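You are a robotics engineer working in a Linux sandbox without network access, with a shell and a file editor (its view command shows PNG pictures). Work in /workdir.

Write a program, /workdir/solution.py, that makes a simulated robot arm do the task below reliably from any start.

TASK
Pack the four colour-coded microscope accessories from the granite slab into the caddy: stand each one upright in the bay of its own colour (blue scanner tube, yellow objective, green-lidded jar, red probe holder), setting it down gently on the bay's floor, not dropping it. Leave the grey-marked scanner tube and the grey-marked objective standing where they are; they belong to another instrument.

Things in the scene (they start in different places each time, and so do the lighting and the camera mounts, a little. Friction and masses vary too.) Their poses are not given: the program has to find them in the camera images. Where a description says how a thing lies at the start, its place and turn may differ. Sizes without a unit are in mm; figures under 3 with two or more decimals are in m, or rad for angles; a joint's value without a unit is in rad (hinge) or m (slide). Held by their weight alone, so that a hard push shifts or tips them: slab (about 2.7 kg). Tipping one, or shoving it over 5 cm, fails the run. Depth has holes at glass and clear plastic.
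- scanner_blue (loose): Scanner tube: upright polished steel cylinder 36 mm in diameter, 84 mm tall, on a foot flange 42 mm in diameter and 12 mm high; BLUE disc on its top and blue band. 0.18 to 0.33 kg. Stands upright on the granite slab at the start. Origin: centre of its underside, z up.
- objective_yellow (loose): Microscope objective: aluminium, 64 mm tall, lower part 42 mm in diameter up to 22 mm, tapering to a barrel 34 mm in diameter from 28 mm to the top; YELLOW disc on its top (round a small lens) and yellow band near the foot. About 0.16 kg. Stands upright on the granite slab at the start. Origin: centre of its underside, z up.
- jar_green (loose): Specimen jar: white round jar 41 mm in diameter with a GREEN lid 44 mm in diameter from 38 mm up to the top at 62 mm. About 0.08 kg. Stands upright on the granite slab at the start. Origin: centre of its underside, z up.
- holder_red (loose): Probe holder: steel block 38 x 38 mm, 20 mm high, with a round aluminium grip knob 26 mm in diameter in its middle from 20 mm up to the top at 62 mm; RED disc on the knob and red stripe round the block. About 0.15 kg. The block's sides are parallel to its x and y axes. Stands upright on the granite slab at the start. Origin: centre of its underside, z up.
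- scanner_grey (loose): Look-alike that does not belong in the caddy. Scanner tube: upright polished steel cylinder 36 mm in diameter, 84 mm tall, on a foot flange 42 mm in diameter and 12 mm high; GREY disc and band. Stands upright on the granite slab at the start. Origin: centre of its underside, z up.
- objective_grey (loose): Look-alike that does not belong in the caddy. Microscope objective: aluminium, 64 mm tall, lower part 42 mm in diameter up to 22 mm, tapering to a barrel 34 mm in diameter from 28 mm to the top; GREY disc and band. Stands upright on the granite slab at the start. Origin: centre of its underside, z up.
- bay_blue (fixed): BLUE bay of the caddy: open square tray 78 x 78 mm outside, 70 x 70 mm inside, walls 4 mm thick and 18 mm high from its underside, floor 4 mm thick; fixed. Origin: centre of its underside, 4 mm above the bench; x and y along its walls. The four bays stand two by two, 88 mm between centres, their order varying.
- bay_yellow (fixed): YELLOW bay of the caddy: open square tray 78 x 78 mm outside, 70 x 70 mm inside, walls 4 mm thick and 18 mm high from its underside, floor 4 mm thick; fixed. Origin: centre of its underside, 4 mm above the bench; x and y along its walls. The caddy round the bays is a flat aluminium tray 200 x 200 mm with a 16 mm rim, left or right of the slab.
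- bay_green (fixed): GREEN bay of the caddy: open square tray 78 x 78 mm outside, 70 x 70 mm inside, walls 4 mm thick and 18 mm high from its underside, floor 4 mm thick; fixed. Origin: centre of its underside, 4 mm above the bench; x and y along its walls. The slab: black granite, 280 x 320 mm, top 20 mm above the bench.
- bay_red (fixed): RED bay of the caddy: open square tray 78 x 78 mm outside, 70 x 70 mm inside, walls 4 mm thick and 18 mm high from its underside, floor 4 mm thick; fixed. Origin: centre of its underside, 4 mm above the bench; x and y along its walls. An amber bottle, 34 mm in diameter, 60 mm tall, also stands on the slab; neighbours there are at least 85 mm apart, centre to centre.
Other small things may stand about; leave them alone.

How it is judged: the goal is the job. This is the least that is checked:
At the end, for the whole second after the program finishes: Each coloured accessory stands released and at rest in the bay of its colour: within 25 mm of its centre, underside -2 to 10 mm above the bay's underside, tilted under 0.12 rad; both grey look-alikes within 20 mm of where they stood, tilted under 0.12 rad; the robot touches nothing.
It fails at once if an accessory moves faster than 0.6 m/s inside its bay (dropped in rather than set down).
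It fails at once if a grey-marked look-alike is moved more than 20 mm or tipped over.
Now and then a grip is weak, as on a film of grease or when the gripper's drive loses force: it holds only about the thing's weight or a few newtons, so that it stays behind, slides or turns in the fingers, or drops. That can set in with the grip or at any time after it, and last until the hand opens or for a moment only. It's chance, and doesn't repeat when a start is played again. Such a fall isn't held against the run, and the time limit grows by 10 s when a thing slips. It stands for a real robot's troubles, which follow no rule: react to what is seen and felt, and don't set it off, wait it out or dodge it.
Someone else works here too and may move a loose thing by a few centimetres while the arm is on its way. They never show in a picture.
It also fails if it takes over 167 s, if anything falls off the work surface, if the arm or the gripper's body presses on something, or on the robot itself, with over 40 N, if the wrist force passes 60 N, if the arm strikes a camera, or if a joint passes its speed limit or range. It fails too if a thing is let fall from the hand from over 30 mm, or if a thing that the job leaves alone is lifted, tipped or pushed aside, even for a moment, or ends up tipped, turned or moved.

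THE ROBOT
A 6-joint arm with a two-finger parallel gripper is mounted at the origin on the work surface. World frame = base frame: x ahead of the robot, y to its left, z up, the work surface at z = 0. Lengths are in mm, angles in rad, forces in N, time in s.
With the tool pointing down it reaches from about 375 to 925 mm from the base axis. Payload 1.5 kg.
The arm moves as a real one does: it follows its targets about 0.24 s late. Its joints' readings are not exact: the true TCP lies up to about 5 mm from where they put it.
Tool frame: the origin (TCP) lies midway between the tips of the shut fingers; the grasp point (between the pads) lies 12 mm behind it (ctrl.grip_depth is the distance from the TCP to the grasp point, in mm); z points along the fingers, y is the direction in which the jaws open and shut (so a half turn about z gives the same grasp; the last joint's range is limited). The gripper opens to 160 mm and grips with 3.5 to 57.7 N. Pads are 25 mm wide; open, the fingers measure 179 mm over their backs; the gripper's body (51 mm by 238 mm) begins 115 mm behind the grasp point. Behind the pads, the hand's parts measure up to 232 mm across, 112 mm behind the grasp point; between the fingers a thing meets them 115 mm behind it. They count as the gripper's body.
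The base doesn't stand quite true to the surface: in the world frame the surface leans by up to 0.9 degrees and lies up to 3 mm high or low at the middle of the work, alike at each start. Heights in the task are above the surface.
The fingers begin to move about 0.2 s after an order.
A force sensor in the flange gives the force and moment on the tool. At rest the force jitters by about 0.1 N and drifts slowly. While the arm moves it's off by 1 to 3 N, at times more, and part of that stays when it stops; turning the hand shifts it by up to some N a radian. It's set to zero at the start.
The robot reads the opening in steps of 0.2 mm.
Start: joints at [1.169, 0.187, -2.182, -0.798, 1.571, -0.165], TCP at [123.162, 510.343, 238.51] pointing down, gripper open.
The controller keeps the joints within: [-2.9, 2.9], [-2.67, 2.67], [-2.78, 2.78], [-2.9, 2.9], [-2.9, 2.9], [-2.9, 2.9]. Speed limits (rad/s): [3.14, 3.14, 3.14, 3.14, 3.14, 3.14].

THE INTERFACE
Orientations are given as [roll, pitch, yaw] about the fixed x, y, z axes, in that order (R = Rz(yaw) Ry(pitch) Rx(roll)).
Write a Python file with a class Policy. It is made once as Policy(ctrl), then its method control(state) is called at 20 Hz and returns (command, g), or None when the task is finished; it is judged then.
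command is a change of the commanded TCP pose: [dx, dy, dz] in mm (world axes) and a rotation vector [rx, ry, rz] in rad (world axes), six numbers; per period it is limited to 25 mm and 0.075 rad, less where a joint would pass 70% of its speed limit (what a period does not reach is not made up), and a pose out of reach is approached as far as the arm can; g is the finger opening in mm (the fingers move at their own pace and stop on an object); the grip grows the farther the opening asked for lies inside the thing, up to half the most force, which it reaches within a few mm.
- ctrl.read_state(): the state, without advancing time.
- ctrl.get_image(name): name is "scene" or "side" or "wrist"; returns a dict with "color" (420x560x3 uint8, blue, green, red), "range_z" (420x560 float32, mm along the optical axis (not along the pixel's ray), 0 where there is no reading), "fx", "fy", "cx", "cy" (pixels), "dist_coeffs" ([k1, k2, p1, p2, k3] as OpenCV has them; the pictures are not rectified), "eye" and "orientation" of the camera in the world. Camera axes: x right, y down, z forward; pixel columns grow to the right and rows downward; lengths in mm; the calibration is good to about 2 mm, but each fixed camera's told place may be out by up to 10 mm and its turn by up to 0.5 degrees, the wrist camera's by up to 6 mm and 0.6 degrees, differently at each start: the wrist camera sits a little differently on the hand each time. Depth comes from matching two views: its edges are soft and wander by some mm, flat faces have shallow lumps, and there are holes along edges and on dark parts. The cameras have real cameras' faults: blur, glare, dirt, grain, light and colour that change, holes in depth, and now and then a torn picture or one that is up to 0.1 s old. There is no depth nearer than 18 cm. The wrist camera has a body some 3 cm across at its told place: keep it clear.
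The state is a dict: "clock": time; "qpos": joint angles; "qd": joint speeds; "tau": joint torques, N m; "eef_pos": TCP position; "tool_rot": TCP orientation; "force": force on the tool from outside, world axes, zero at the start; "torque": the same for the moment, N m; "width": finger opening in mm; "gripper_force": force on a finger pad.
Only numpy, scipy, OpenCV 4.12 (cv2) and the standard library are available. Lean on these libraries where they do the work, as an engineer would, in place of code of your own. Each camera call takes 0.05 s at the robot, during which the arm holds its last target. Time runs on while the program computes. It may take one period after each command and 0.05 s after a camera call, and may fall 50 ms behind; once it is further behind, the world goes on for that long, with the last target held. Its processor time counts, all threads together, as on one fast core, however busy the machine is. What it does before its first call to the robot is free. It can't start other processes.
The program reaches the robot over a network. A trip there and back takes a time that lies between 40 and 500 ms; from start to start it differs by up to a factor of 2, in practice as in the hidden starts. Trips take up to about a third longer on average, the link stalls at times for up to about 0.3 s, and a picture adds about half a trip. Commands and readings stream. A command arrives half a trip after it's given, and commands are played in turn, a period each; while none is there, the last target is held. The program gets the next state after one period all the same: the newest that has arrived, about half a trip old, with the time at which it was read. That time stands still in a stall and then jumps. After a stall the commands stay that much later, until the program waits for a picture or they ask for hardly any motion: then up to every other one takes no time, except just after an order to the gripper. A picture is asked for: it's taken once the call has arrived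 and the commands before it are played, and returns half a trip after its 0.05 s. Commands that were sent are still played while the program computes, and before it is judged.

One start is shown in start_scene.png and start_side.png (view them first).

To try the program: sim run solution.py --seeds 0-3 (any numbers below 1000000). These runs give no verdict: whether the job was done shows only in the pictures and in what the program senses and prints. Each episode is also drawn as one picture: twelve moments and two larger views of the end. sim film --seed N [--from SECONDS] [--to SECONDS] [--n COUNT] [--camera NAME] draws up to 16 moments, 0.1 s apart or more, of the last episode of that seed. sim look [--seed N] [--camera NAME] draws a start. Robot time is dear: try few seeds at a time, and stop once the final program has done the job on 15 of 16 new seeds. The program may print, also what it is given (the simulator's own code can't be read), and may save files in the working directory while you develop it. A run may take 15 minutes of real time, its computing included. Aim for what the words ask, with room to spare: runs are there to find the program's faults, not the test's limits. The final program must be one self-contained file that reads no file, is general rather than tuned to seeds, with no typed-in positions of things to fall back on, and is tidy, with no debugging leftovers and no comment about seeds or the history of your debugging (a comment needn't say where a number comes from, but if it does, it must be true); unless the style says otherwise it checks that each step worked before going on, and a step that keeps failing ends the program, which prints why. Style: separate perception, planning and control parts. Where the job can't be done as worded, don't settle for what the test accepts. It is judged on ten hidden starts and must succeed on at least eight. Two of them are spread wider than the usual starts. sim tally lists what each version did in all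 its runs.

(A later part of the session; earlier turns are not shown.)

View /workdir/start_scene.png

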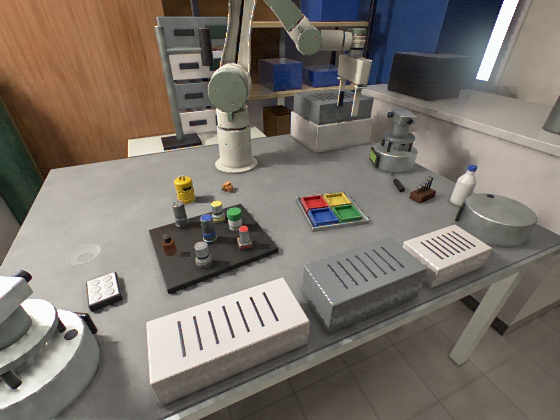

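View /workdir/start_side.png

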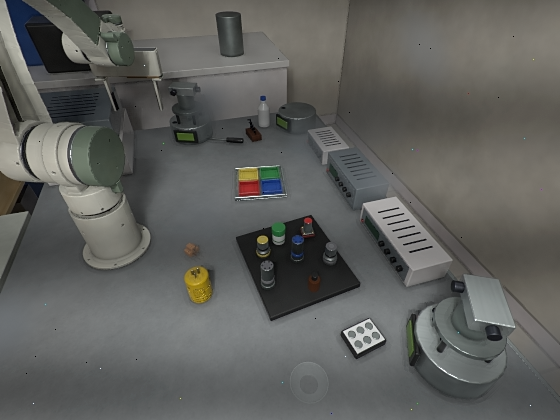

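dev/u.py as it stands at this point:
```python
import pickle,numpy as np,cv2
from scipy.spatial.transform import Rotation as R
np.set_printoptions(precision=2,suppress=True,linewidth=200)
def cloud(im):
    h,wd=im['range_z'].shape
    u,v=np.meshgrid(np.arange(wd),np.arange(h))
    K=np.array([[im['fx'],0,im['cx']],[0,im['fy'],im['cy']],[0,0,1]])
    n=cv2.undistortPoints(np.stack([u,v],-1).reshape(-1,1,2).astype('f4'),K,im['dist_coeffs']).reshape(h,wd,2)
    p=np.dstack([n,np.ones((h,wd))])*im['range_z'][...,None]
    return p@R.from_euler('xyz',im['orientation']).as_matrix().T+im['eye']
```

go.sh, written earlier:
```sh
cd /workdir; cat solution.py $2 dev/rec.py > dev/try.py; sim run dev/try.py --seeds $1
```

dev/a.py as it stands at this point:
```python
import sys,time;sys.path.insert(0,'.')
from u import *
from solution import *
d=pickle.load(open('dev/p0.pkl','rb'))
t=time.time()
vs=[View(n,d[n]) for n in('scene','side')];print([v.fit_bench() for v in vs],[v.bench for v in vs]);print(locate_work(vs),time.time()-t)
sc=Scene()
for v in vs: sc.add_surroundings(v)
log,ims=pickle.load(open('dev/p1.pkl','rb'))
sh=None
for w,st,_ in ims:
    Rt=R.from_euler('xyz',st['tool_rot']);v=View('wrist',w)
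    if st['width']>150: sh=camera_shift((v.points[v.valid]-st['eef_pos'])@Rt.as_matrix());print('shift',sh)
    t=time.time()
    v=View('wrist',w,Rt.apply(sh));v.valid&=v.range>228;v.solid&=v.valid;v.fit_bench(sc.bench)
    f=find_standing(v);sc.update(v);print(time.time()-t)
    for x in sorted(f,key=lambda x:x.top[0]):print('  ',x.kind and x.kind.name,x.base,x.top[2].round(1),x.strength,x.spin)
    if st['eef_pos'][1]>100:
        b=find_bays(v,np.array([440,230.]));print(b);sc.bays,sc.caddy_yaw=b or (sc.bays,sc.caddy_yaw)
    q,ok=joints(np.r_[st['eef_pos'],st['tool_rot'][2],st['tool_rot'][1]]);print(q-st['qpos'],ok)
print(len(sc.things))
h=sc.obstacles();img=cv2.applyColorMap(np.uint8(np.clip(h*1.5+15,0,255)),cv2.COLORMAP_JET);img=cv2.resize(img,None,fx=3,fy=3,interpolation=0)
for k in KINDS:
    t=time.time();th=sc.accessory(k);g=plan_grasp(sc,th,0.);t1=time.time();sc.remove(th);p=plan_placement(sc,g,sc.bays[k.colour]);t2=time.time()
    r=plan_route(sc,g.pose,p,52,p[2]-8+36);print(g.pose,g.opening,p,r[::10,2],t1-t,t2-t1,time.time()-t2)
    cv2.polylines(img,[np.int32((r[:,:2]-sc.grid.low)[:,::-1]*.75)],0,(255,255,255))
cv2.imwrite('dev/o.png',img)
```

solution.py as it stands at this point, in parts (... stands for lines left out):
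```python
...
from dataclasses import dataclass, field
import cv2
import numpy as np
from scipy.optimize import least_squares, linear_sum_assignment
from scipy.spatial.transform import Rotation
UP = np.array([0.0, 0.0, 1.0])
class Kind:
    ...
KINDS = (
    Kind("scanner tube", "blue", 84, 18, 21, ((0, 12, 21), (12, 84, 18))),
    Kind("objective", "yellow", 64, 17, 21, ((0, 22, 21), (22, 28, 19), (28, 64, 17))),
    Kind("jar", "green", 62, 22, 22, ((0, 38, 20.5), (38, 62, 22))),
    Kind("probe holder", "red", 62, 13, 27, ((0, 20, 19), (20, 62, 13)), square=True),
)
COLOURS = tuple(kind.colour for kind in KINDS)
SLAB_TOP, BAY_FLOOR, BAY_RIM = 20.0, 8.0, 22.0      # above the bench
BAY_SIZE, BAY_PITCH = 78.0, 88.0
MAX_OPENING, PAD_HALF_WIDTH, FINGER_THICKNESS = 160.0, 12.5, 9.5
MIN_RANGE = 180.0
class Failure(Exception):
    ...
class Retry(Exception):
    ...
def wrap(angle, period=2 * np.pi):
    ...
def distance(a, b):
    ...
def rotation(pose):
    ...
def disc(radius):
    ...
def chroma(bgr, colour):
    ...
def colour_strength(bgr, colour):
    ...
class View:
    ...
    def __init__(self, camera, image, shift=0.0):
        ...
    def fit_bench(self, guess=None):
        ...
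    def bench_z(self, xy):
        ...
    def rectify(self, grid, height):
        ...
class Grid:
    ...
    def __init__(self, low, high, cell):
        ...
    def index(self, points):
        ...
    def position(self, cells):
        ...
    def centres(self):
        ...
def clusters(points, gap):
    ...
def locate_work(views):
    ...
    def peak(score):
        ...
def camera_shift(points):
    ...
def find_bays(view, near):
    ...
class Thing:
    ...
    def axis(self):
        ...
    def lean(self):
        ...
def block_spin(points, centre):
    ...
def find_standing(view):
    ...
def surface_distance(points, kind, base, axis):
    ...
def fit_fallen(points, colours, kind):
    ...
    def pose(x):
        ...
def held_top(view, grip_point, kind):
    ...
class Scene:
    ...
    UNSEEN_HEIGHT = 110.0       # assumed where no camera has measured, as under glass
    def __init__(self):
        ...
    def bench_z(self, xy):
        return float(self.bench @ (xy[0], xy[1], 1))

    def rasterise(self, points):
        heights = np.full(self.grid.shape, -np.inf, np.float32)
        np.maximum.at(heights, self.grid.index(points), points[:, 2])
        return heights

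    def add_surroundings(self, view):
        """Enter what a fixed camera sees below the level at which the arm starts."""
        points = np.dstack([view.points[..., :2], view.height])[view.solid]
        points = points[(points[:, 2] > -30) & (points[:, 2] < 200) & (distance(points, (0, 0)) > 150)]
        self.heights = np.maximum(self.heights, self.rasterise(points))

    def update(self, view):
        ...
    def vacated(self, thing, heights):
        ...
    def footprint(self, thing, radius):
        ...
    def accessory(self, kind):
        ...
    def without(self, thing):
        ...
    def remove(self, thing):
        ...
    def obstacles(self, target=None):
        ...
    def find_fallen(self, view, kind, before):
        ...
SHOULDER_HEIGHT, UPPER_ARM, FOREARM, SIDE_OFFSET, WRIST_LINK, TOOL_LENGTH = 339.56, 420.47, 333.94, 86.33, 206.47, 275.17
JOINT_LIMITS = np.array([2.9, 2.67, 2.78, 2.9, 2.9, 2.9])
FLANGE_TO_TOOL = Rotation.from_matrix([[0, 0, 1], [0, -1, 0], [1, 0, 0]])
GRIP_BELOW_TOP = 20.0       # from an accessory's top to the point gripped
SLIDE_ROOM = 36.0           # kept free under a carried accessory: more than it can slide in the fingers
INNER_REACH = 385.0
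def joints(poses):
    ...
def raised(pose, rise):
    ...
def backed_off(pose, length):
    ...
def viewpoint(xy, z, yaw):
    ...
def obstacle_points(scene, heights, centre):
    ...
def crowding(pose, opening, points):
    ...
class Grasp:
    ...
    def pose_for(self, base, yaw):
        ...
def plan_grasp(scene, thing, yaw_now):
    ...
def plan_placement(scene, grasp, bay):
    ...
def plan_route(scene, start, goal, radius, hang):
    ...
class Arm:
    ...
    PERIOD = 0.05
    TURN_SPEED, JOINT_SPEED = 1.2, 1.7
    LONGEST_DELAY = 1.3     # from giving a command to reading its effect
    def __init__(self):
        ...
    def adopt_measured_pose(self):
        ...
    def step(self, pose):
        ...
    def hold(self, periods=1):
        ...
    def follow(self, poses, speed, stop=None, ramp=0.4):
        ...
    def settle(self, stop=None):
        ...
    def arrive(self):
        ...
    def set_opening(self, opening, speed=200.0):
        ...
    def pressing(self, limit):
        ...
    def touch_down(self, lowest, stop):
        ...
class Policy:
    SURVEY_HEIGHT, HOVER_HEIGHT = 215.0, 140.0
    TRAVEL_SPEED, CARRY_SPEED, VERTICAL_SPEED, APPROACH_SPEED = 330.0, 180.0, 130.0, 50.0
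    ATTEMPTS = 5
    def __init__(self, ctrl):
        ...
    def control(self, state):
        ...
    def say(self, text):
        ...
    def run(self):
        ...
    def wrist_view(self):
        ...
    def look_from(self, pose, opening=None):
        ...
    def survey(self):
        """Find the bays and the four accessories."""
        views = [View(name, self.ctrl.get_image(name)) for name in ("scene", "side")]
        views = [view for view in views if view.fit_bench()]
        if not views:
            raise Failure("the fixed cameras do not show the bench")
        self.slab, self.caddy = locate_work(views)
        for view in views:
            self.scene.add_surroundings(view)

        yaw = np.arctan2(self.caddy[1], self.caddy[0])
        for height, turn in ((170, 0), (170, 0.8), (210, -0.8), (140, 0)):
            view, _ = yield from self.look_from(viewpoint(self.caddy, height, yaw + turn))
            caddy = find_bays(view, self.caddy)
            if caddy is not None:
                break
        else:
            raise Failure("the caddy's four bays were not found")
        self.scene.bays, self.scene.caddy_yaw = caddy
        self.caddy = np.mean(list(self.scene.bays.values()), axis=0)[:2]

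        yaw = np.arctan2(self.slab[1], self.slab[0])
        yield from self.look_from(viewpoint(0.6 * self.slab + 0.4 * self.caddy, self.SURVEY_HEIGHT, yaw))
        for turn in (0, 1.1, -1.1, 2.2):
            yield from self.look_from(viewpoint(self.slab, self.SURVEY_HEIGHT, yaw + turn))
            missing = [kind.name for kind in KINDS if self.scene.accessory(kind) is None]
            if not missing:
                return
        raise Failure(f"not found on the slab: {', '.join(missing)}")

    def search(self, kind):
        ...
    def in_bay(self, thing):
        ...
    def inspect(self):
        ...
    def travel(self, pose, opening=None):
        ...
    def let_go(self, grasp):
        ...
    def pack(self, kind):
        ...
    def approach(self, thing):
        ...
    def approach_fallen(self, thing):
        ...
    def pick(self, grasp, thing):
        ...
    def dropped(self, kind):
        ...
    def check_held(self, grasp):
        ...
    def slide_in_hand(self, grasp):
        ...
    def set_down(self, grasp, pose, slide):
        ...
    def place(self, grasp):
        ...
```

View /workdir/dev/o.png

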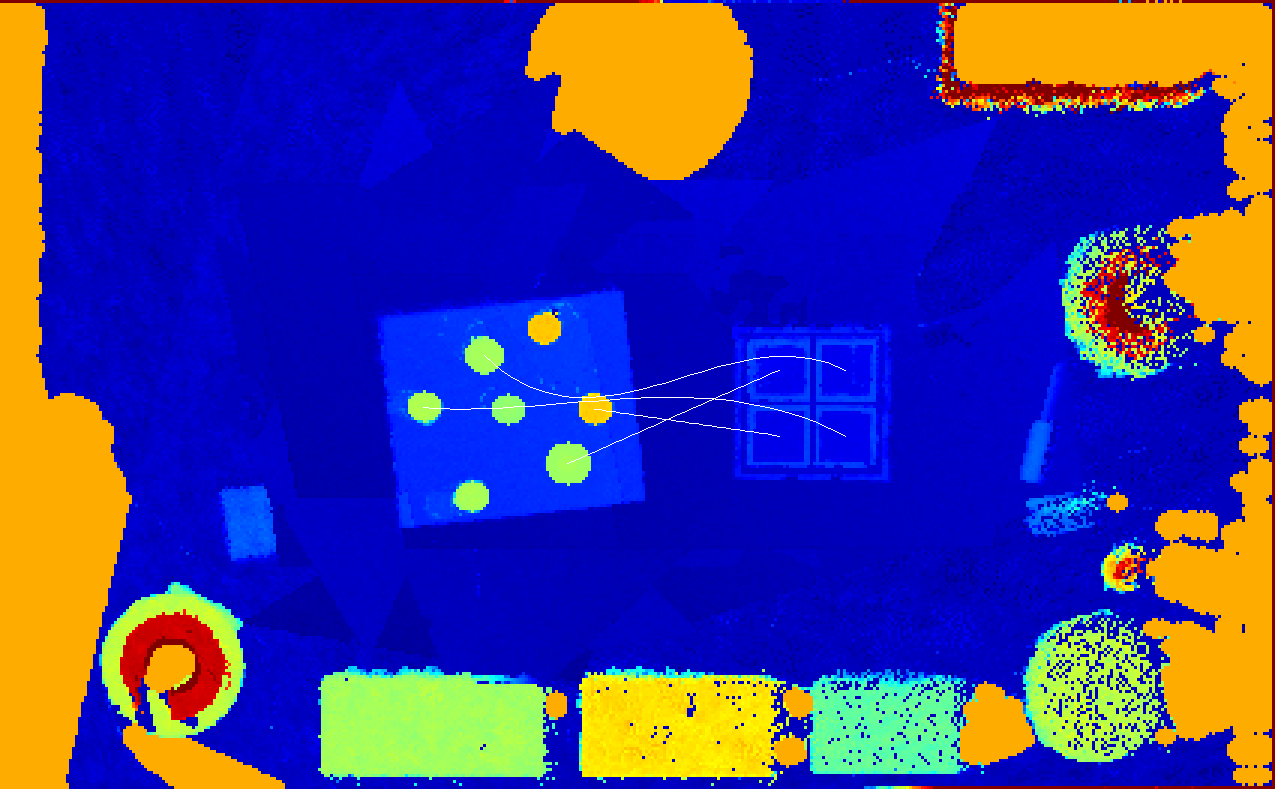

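```bash
cd /workdir; python3 - <<'E'
s=open('solution.py').read()
s=s.replace('''    def add_surroundings(self, view):
        """Enter what a fixed camera sees below the level at which the arm starts."""''','''    def add_surroundings(self, view, slab, caddy):
        """Enter what a fixed camera sees round the work, below the level at which the arm starts."""''')
s=s.replace('''(distance(points, (0, 0)) > 150)]
        self.heights''','''(distance(points, (0, 0)) > 150)]
        points = points[(distance(points, slab) > 215) & (distance(points, caddy) > 150)]
        self.heights''')
s=s.replace("self.scene.add_surroundings(view)","self.scene.add_surroundings(view, self.slab, self.caddy)")
open('solution.py','w').write(s)
E
sed -i 's/sc.add_surroundings(v)/sc.add_surroundings(v,*locate_work(vs))/' dev/a.py; python3 dev/a.py | tail -4; time sh dev/go.sh 0-1
```

```text
[445.35 -57.01  71.26   0.     0.  ] 66 [481.34 188.78  58.57   0.     0.  ] [166.82 123.34 109.59 109.59 109.59] 0.011813163757324219 0.00673985481262207 0.012847185134887695
[ 443.91 -285.24   50.07    0.17    0.  ] 64 [481.53 276.78  39.25   0.17   0.  ] [148.91 146.72  90.85  90.85  90.85] 0.010207891464233398 0.007673740386962891 0.013046979904174805
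[ 374.04 -204.1    48.19    0.      0.  ] 74 [393.53 276.97  37.85   0.     0.  ] [145.33 126.65  90.27  90.27  90.25] 0.011717796325683594 0.009105205535888672 0.012136459350585938
[518.64 -93.7   48.25   0.     0.  ] 56 [393.34 188.97  37.18  -0.64   0.  ] [89.59 89.59 89.59 89.59 89.59] 0.008551597595214844 0.005237102508544922 0.011834859848022461
seed 0: ran (106.11 s, 0.33 s of it while the program computed)
  peaks (forces smoothed over 0.04 s; joint_speed as a share of its limit): {'wrist_N': 20.29, 'joint_speed': 0.36}
  printed:
    [ 18.0 s] DBG route z 176 129 91 from [ 3.7501e+02 -2.0553e+02  4.9050e+01 -2.2000e-01  0.0000e+00] open 74 to [ 3.9376e+02  2.7787e+02  3.8620e+01 -2.2000e-01  0.0000e+00]
    [ 26.9 s] DBG touch True at -0.7 slide 0.2
    [ 30.1 s] DBG off [ 2.2  1.6 -0.6]
    [ 30.1 s] the green jar stands in its bay
    [ 46.9 s] DBG route z 152 139 92 from [ 443.73 -286.5    51.49   -2.32    0.  ] open 64 to [481.74 276.37  39.7   -2.32   0.  ]
    [ 56.6 s] DBG touch True at 0.3 slide 4.9
    [ 59.4 s] DBG off [ 2.  -0.4 -0. ]
    [ 59.4 s] the yellow objective stands in its bay
    [ 68.3 s] DBG route z 96 90 90 from [517.71 -95.73  49.3   -2.49   0.  ] open 56 to [392.26 189.88  38.11  -1.6    0.  ]
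    [ 76.2 s] DBG touch True at -0.3 slide 4.7
    [ 79.2 s] DBG off [ 2.5  0.4 -0.4]
    [ 79.2 s] the red probe holder stands in its bay
    [ 91.2 s] DBG route z 185 121 121 from [444.88 -58.23  71.71  -1.95   0.  ] open 66 to [480.24 188.38  59.19  -0.91   0.  ]
    [ 99.4 s] DBG touch True at 0.9 slide 4.9
    [102.2 s] DBG off [2.  0.8 0.3]
    [102.2 s] the blue scanner tube stands in its bay
    [104.3 s] all four accessories stand in their bays
    shift [ 3.99017359 -2.27710577  5.17487956] slab [ 451. -189.] caddy [437.    233.125]
    rec 12175_-3391
seed 1: stopped at 122.46 s: the program stopped with an error, or used up its computing time (122.46 s, 0.15 s of it while the program computed)
  peaks (forces smoothed over 0.04 s; joint_speed as a share of its limit): {'wrist_N': 15.78, 'joint_speed': 0.36}
  printed:
    Traceback (most recent call last):
      File "/workdir/dev/try.py", line 1078, in control
        _pk.dump((s.log,s.rc.ims),open('/workdir/dev/rec_%s.pkl'%tag,'wb')); return None
        ~~~~~~~~^^^^^^^^^^^^^^^^^^^^^^^^^^^^^^^^^^^^^^^^^^^^^^^^^^^^^^^^^^^
    OSError: [Errno 27] File too large
    [ 23.1 s] DBG route z 203 120 111 from [ 620.17 -300.1    70.27   -0.72    0.  ] open 66 to [517.97 148.58  58.66  -0.72   0.  ]
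    [ 32.5 s] DBG touch True at 0.1 slide 5.3
    [ 35.3 s] DBG off [ 1.8  0.3 -0.2]
    [ 35.3 s] the blue scanner tube stands in its bay
    [ 44.5 s] DBG route z 98 88 88 from [ 574.47 -247.74   47.72   -0.89    0.  ] open 74 to [605.78 142.89  35.91  -0.89   0.  ]
    [ 52.4 s] DBG touch True at -0.0 slide 5.3
    [ 55.2 s] DBG off [1.7 0.5 0.1]
    [ 55.2 s] the green jar stands in its bay
    [ 67.8 s] DBG route z 152 95 90 from [ 533.82 -418.93   50.54   -1.07    0.  ] open 64 to [512.28  60.76  38.65  -1.07   0.  ]
    [ 77.1 s] DBG touch True at -0.4 slide 5.3
    [ 79.8 s] DBG off [ 2.6 -0.2 -0.5]
    [ 79.8 s] the yellow objective stands in its bay
    [ 94.4 s] probe holder: it could not be lined up with the hand
    [109.3 s] DBG route z 96 88 88 from [ 5.4515e+02 -3.3427e+02  4.8400e+01 -2.0000e-02  0.0000e+00] open 56 to [600.09  55.07  35.91  -0.78   0.  ]
    [117.1 s] DBG touch True at 0.4 slide 5.3
    [119.8 s] DBG off [ 1.9  0.1 -0.1]
    [119.8 s] the red probe holder stands in its bay
    [122.1 s] all four accessories stand in their bays
    shift [2.56560097 3.22121259 5.3219469 ] slab [ 553. -333.] caddy [559.02963257 101.82305717]
    rec 12217_-3593
seed 0 drawn, picture: /workdir/pics/film_4_0.png
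seed 1 drawn, picture: /workdir/pics/film_4_1.png
2 run

real	1m50.371s
user	0m0.040s
sys	0m0.004s
```

```bash
cd /workdir; ls -la dev; wc -l solution.py; rm dev/rec_12217*; cat > dev/a.py <<'E'
import sys,time;sys.path.insert(0,'.')
from u import *
log,ims=pickle.load(open('dev/rec_12175_-3391.pkl','rb'))
for st,p,g in log:
    if 13<st['clock']<28.5 and not 18.5<st['clock']<22.5: print('%.2f'%st['clock'],p[:3],st['eef_pos']-p[:3],st['force'],round(g,1),round(st['width'],1),round(st['gripper_force'],1))
T=[]
for n,im,st,sh in ims[2:22]:
    c=im['color'].copy();cv2.putText(c,'%.1f'%st['clock'],(5,30),0,1,(255,0,255),2);T.append(cv2.resize(c,(420,315)))
cv2.imwrite('dev/o.png',np.vstack([np.hstack(T[i:i+4]) for i in range(0,16,4)]))
E
python3 dev/a.py | awk 'NR%2==0'
```

View /workdir/dev/o.png

```text
total 139260
drwxr-xr-x 2 agent agent     4096 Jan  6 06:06 .
drwxr-xr-x 4 agent agent     4096 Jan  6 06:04 ..
-rw-r--r-- 1 agent agent     1637 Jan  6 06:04 a.py
-rw-r--r-- 1 agent agent       87 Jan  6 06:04 go.sh
-rw-r--r-- 1 agent agent   370468 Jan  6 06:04 o.png
-rw-r--r-- 1 agent agent  1152001 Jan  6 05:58 o2.png
-rw-r--r-- 1 agent agent  4941033 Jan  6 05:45 p0.pkl
-rw-r--r-- 1 agent agent 15147491 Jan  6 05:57 p1.pkl
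-rw-r--r-- 1 agent agent      527 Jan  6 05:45 probe0.py
-rw-r--r-- 1 agent agent     1581 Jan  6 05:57 probe1.py
-rw-r--r-- 1 agent agent      825 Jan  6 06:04 rec.py
-rw-r--r-- 1 agent agent 53782166 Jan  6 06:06 rec_12175_-3391.pkl
-rw-r--r-- 1 agent agent 67108864 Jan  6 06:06 rec_12217_-3593.pkl
-rw-r--r-- 1 agent agent    51421 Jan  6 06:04 try.py
-rw-r--r-- 1 agent agent      550 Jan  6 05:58 u.py
1058 solution.py
13.09 [ 375.12 -205.38   93.24] [-0.58  0.49  1.95] [ 4.21 -5.93 -0.62] 74 74.0 0.0
13.19 [ 375.12 -205.38   93.24] [-0.15  0.14  0.79] [ 4.37 -6.08 -0.17] 74 74.0 0.0
13.29 [ 375.12 -205.38   93.24] [ 0.2  -0.15  0.7 ] [ 3.88 -6.43 -0.11] 74 74.0 0.0
13.71 [ 375.01 -205.53   91.05] [0.23 0.07 2.37] [ 3.97 -6.65  0.07] 74 74.0 0.0
13.82 [ 375.01 -205.53   90.35] [0.19 0.1  2.98] [ 4.28 -6.57 -0.1 ] 74 74.0 0.0
13.92 [ 375.01 -205.53   87.21] [0.17 0.12 6.08] [ 3.69 -6.4  -0.16] 74 74.0 0.0
14.02 [ 375.01 -205.53   82.4 ] [ 0.34  0.01 10.75] [ 4.04 -6.33  0.4 ] 74 74.0 0.0
14.10 [ 375.01 -205.53   77.46] [ 0.21  0.04 14.75] [ 3.76 -6.1   0.52] 74 74.0 0.0
14.22 [ 375.01 -205.53   72.52] [ 0.17 -0.04 18.24] [ 3.98 -6.48  0.25] 74 74.0 0.0
14.30 [ 375.01 -205.53   67.58] [ 0.3  -0.19 21.49] [ 4.16 -6.1   0.3 ] 74 74.0 0.0
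14.42 [ 375.01 -205.53   62.64] [ 0.24 -0.18 22.22] [ 4.46 -6.15  0.26] 74 74.0 0.0
14.50 [ 375.01 -205.53   57.7 ] [ 0.1  -0.09 23.49] [ 4.18 -5.82  0.35] 74 74.0 0.0
14.61 [ 375.01 -205.53   52.89] [ 0.09 -0.09 23.28] [ 4.34 -6.67  0.09] 74 74.0 0.0
14.71 [ 375.01 -205.53   49.75] [ 0.1  -0.1  21.63] [ 4.08 -6.33 -0.06] 74 74.0 0.0
14.81 [ 375.01 -205.53   49.05] [ 0.13 -0.14 17.5 ] [ 4.6  -6.07  0.53] 74 74.0 0.0
14.92 [ 375.01 -205.53   49.05] [ 0.17 -0.17 12.23] [ 4.43 -6.87 -0.49] 74 74.0 0.0
15.02 [ 375.01 -205.53   49.05] [ 0.03 -0.06  7.4 ] [ 3.75 -6.62 -0.44] 74 74.0 0.0
15.12 [ 375.01 -205.53   49.05] [-0.3   0.21  3.36] [ 3.97 -6.31 -0.28] 74 74.0 0.0
15.21 [ 375.01 -205.53   49.05] [-0.38  0.28  1.36] [ 3.91 -6.62 -0.25] 74 74.0 0.0
15.32 [ 375.01 -205.53   49.05] [-0.17  0.12  0.66] [ 4.33 -6.73  0.08] 74 74.0 0.0
15.41 [ 375.01 -205.53   49.05] [-0.03  0.    0.52] [ 4.22 -6.75  0.19] 67.0 74.0 0.0
15.52 [ 375.01 -205.53   49.05] [ 0.   -0.03  0.39] [ 3.77 -6.93 -0.  ] 60.0 74.0 0.0
15.61 [ 375.01 -205.53   49.05] [-0.03 -0.    0.27] [ 3.85 -6.72 -0.25] 53.0 74.0 0.0
15.72 [ 375.01 -205.53   49.05] [-0.08  0.04  0.14] [ 4.52 -6.39 -0.13] 46.0 74.0 0.0
15.82 [ 375.01 -205.53   49.05] [-0.11  0.07  0.07] [ 4.18 -6.6   0.06] 39.0 71.3 0.0
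15.92 [ 375.01 -205.53   49.05] [-0.04  0.01  0.04] [ 4.11 -6.53 -0.18] 32.0 64.8 0.0
16.02 [ 375.01 -205.53   49.05] [-0.01 -0.01  0.02] [ 4.17 -6.19 -0.2 ] 32.0 58.1 0.0
16.10 [ 375.01 -205.53   49.05] [-0.01 -0.02  0.01] [ 4.66 -6.13  0.15] 32.0 52.1 0.0
16.21 [ 375.01 -205.53   49.05] [-0.05 -0.07  0.01] [ 3.78 -6.65 -0.33] 32.0 44.6 0.0
16.32 [ 375.01 -205.53   49.05] [-0.02 -0.06  0.01] [ 3.79 -6.14 -0.12] 32.0 43.1 28.8
16.40 [ 375.01 -205.53   49.5 ] [-0.02 -0.06 -0.44] [ 3.84 -6.42 -0.15] 32.0 43.1 28.8
16.51 [ 375.01 -205.53   51.97] [-0.02 -0.06 -2.91] [ 3.93 -6.2  -0.1 ] 32.0 43.1 28.8
16.62 [ 375.01 -205.53   56.99] [-0.02 -0.07 -7.93] [ 4.06 -6.34  0.31] 32.0 43.1 28.9
16.72 [ 375.01 -205.53   63.11] [ -0.02  -0.07 -14.05] [ 4.01 -5.95  0.38] 32.0 43.1 28.9
16.82 [ 375.01 -205.53   68.13] [ -0.03  -0.05 -19.07] [ 4.42 -6.16 -0.85] 32.0 43.1 28.9
16.92 [ 375.01 -205.53   70.6 ] [ -0.38   0.29 -20.78] [ 4.27 -6.31 -1.6 ] 32.0 43.1 28.9
17.02 [ 375.01 -205.53   71.05] [ -0.15   0.07 -17.9 ] [ 4.14 -6.21 -1.52] 32.0 43.1 28.9
17.12 [ 375.01 -205.53   71.05] [  0.35  -0.34 -12.59] [ 4.31 -6.17 -1.1 ] 32.0 43.1 28.9
17.21 [ 375.01 -205.53   71.05] [ 0.6  -0.51 -7.45] [ 4.35 -6.26 -1.73] 32.0 43.1 28.9
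17.32 [ 375.01 -205.53   71.05] [ 0.64 -0.54 -2.93] [ 4.24 -6.56 -1.27] 32.0 43.1 28.9
17.42 [ 375.01 -205.53   71.05] [ 0.42 -0.36 -1.03] [ 4.07 -6.76 -1.81] 32.0 43.1 28.9
17.51 [ 375.01 -205.53   71.05] [ 0.09 -0.09 -0.6 ] [ 4.11 -7.34 -1.79] 32.0 43.1 28.9
17.96 [ 375.01 -205.53   71.12] [-0.15  0.11 -0.25] [ 4.08 -6.8  -2.2 ] 32.0 43.1 28.9
18.06 [ 375.01 -205.53   72.29] [-0.13  0.09 -1.35] [ 4.15 -6.76 -2.16] 32.0 43.1 28.9
18.15 [ 375.01 -205.53   76.47] [-0.12  0.07 -5.5 ] [ 4.32 -6.67 -1.7 ] 32.0 43.1 28.9
18.26 [ 375.01 -205.53   84.63] [ -0.1    0.07 -13.64] [ 4.11 -6.67 -1.63] 32.0 43.1 28.9
18.34 [ 375.01 -205.53   95.81] [ -0.14   0.09 -24.79] [ 4.11 -6.93 -2.01] 32.0 43.1 28.9
18.45 [ 375.01 -205.53  108.09] [ -0.38   0.27 -36.59] [ 3.84 -6.75 -1.81] 32.0 43.1 28.9
22.51 [393.73 277.3   91.39] [ -1.39 -57.35   0.2 ] [ 3.98 -6.05 -0.82] 32.0 43.1 28.9
22.59 [393.76 277.87  91.39] [ -1.   -43.32   0.15] [ 3.53 -6.26 -0.59] 32.0 43.1 28.9
22.71 [393.76 277.87  91.39] [ -0.49 -24.78   0.16] [ 4.94 -5.77 -1.09] 32.0 43.1 28.8
22.81 [393.76 277.87  91.39] [ -0.35 -12.99   0.08] [ 3.77 -5.44 -1.3 ] 32.0 43.1 28.9
22.91 [393.76 277.87  91.39] [-0.33 -6.01 -0.04] [ 3.89 -5.64 -0.9 ] 32.0 43.1 28.9
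23.00 [393.76 277.87  91.39] [-0.33 -2.96 -0.13] [ 3.96 -6.7  -0.97] 32.0 43.1 28.9
23.10 [393.76 277.87  91.39] [-0.22 -1.64 -0.17] [ 4.08 -6.53 -1.19] 32.0 43.1 28.9
23.20 [393.76 277.87  91.39] [-0.08 -1.02 -0.13] [ 3.77 -6.53 -1.25] 32.0 43.1 28.9
23.63 [393.76 277.87  91.32] [ 0.02 -0.12  0.05] [ 4.1  -6.87 -1.25] 32.0 43.1 28.9
23.74 [393.76 277.87  90.28] [ 0.01 -0.06  1.1 ] [ 4.19 -6.67 -1.43] 32.0 43.1 28.9
23.81 [393.76 277.87  86.88] [ 0.01 -0.04  4.51] [ 3.83 -6.62 -1.2 ] 32.0 43.1 28.9
23.95 [393.76 277.87  81.12] [ 0.01 -0.02 10.26] [ 4.28 -6.68 -1.39] 32.0 43.1 28.9
24.05 [393.76 277.87  74.39] [-0.05 -0.04 16.84] [ 4.31 -6.54 -1.63] 32.0 43.1 28.9
24.06 [393.76 277.87  67.59] [-0.07 -0.04 23.61] [ 4.09 -6.81 -1.59] 32.0 43.1 28.9
24.06 [393.76 277.87  60.78] [-0.07 -0.04 30.41] [ 4.09 -6.81 -1.59] 32.0 43.1 28.9
24.35 [393.76 277.87  54.05] [ 0.71  0.29 31.18] [ 4.83 -6.37 -1.07] 32.0 43.1 28.9
24.44 [393.76 277.87  48.29] [-0.17 -0.06 34.  ] [ 3.62 -6.55 -1.25] 32.0 43.1 28.9
24.54 [393.76 277.87  44.89] [ 0.28  0.18 36.5 ] [ 3.83 -6.1  -0.59] 32.0 43.1 28.9
24.65 [393.76 277.87  43.85] [ 0.93  0.42 34.24] [ 3.55 -6.2  -0.19] 32.0 43.1 28.9
24.74 [393.76 277.87  43.78] [ 0.45  0.21 28.78] [ 3.37 -6.88 -0.97] 32.0 43.1 28.9
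24.84 [393.76 277.87  43.78] [ 0.14  0.08 22.1 ] [ 4.96 -6.26 -1.  ] 32.0 43.1 28.9
24.95 [393.76 277.87  43.78] [ 0.05  0.02 14.9 ] [ 4.49 -6.4  -1.43] 32.0 43.1 28.9
25.05 [393.76 277.87  43.78] [-0.31 -0.16  8.68] [ 4.37 -6.43 -1.49] 32.0 43.1 28.9
25.15 [393.76 277.87  43.78] [-0.67 -0.33  4.02] [ 4.18 -6.45 -1.75] 32.0 43.1 28.9
25.24 [393.76 277.87  43.78] [-0.72 -0.35  1.69] [ 4.09 -6.82 -1.1 ] 32.0 43.1 28.9
25.35 [393.76 277.87  43.78] [-0.36 -0.17  0.79] [ 3.63 -6.36 -1.27] 32.0 43.1 28.9
25.45 [393.76 277.87  43.78] [0.05 0.03 0.65] [ 4.38 -6.3  -0.97] 32.0 43.1 28.9
25.54 [393.76 277.87  43.78] [0.14 0.07 0.51] [ 4.17 -6.32 -0.79] 32.0 43.1 28.9
25.64 [393.76 277.87  42.98] [0.12 0.06 1.15] [ 4.08 -6.04 -1.12] 32.0 43.1 28.9
25.75 [393.76 277.87  42.18] [0.09 0.05 1.81] [ 4.15 -6.59 -0.58] 32.0 43.1 28.9
25.83 [393.76 277.87  41.38] [0.07 0.03 2.54] [ 4.38 -6.61 -0.61] 32.0 43.1 28.9
25.95 [393.76 277.87  40.58] [0.09 0.05 3.25] [ 4.22 -6.23 -0.51] 32.0 43.1 28.9
26.04 [393.76 277.87  40.04] [0.11 0.05 3.43] [ 4.14 -6.53 -0.22] 32.0 43.1 28.9
26.15 [393.76 277.87  39.26] [0.04 0.02 3.43] [ 4.16 -6.79 -0.92] 32.0 43.1 28.9
26.25 [393.76 277.87  38.48] [0.   0.   3.43] [ 4.32 -6.44 -0.9 ] 32.0 43.1 28.9
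26.34 [393.76 277.87  37.82] [-0.01  0.    3.37] [ 4.07 -6.75 -1.42] 32.0 43.1 28.9
26.45 [393.76 277.87  37.02] [-0.01  0.    3.43] [ 3.95 -6.63 -1.2 ] 32.0 43.1 28.9
26.55 [393.76 277.87  36.37] [0.04 0.02 3.43] [ 3.98 -6.83 -1.51] 32.0 43.1 28.9
26.65 [393.76 277.87  35.64] [0.03 0.01 3.43] [ 4.06 -6.68 -1.28] 32.0 43.1 28.9
26.74 [393.76 277.87  34.99] [0.03 0.02 3.43] [ 3.92 -6.49 -1.28] 32.0 43.1 28.9
26.84 [393.76 277.87  34.53] [0.27 0.13 3.43] [ 3.12 -7.17  1.81] 32.0 43.1 28.8
26.92 [393.76 277.87  37.5 ] [0.77 0.36 0.41] [ 2.22 -7.57  5.8 ] 36.0 43.1 28.8
26.92 [393.76 277.87  37.5 ] [0.77 0.36 0.41] [ 2.22 -7.57  5.8 ] 44.0 43.1 28.8
27.15 [393.76 277.87  37.5 ] [2.32 1.   0.33] [ 0.42 -8.2  16.23] 52.0 43.1 28.8
27.25 [393.76 277.87  37.5 ] [2.84 1.19 0.31] [ 0.2  -8.25 18.21] 60.0 43.1 28.8
27.35 [393.76 277.87  37.5 ] [3.08 1.28 0.3 ] [-0.01 -8.42 19.18] 64.0 43.1 28.8
27.44 [393.76 277.87  37.5 ] [3.04 1.26 0.34] [ 2.69 -6.48 12.29] 64.0 43.1 28.8
27.54 [393.76 277.87  37.5 ] [2.53 1.06 0.43] [ 5.92 -5.6   3.99] 64.0 43.1 28.8
27.65 [393.76 277.87  37.5 ] [1.91 0.8  0.41] [ 5.34 -5.69  3.07] 64.0 43.6 6.1
27.74 [393.76 277.87  37.5 ] [-0.06 -0.07 -0.81] [ 3.48 -6.71 -1.33] 64.0 48.2 0.0
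27.85 [393.76 277.87  37.5 ] [-0.15 -0.13 -0.6 ] [ 3.64 -6.28 -0.3 ] 64.0 56.6 0.0
27.95 [393.76 277.87  37.62] [-0.03 -0.1  -0.46] [ 4.15 -6.71  0.1 ] 64.0 62.9 0.0
28.04 [393.76 277.87  39.46] [-0.03 -0.09 -2.17] [ 4.01 -6.49 -0.07] 64.0 63.9 0.0
28.14 [393.76 277.87  45.46] [-0.03 -0.08 -8.09] [ 3.99 -6.18 -0.45] 64.0 63.9 0.0
28.25 [393.76 277.87  55.62] [ -0.03  -0.05 -18.2 ] [ 4.05 -6.52 -0.55] 64.0 64.1 0.0
28.35 [393.76 277.87  67.5 ] [ -0.03  -0.04 -30.06] [ 3.81 -6.65 -0.41] 64.0 64.1 0.0
28.42 [393.76 277.87  79.39] [ -0.04  -0.03 -41.94] [ 3.59 -6.05  0.07] 64.0 64.1 0.0
28.42 [393.76 277.87  89.54] [ -0.04  -0.03 -52.1 ] [ 3.59 -6.05  0.07] 64.0 64.1 0.0
28.42 [393.76 277.87  95.54] [ -0.04  -0.03 -58.1 ] [ 3.59 -6.05  0.07] 64.0 64.1 0.0
```

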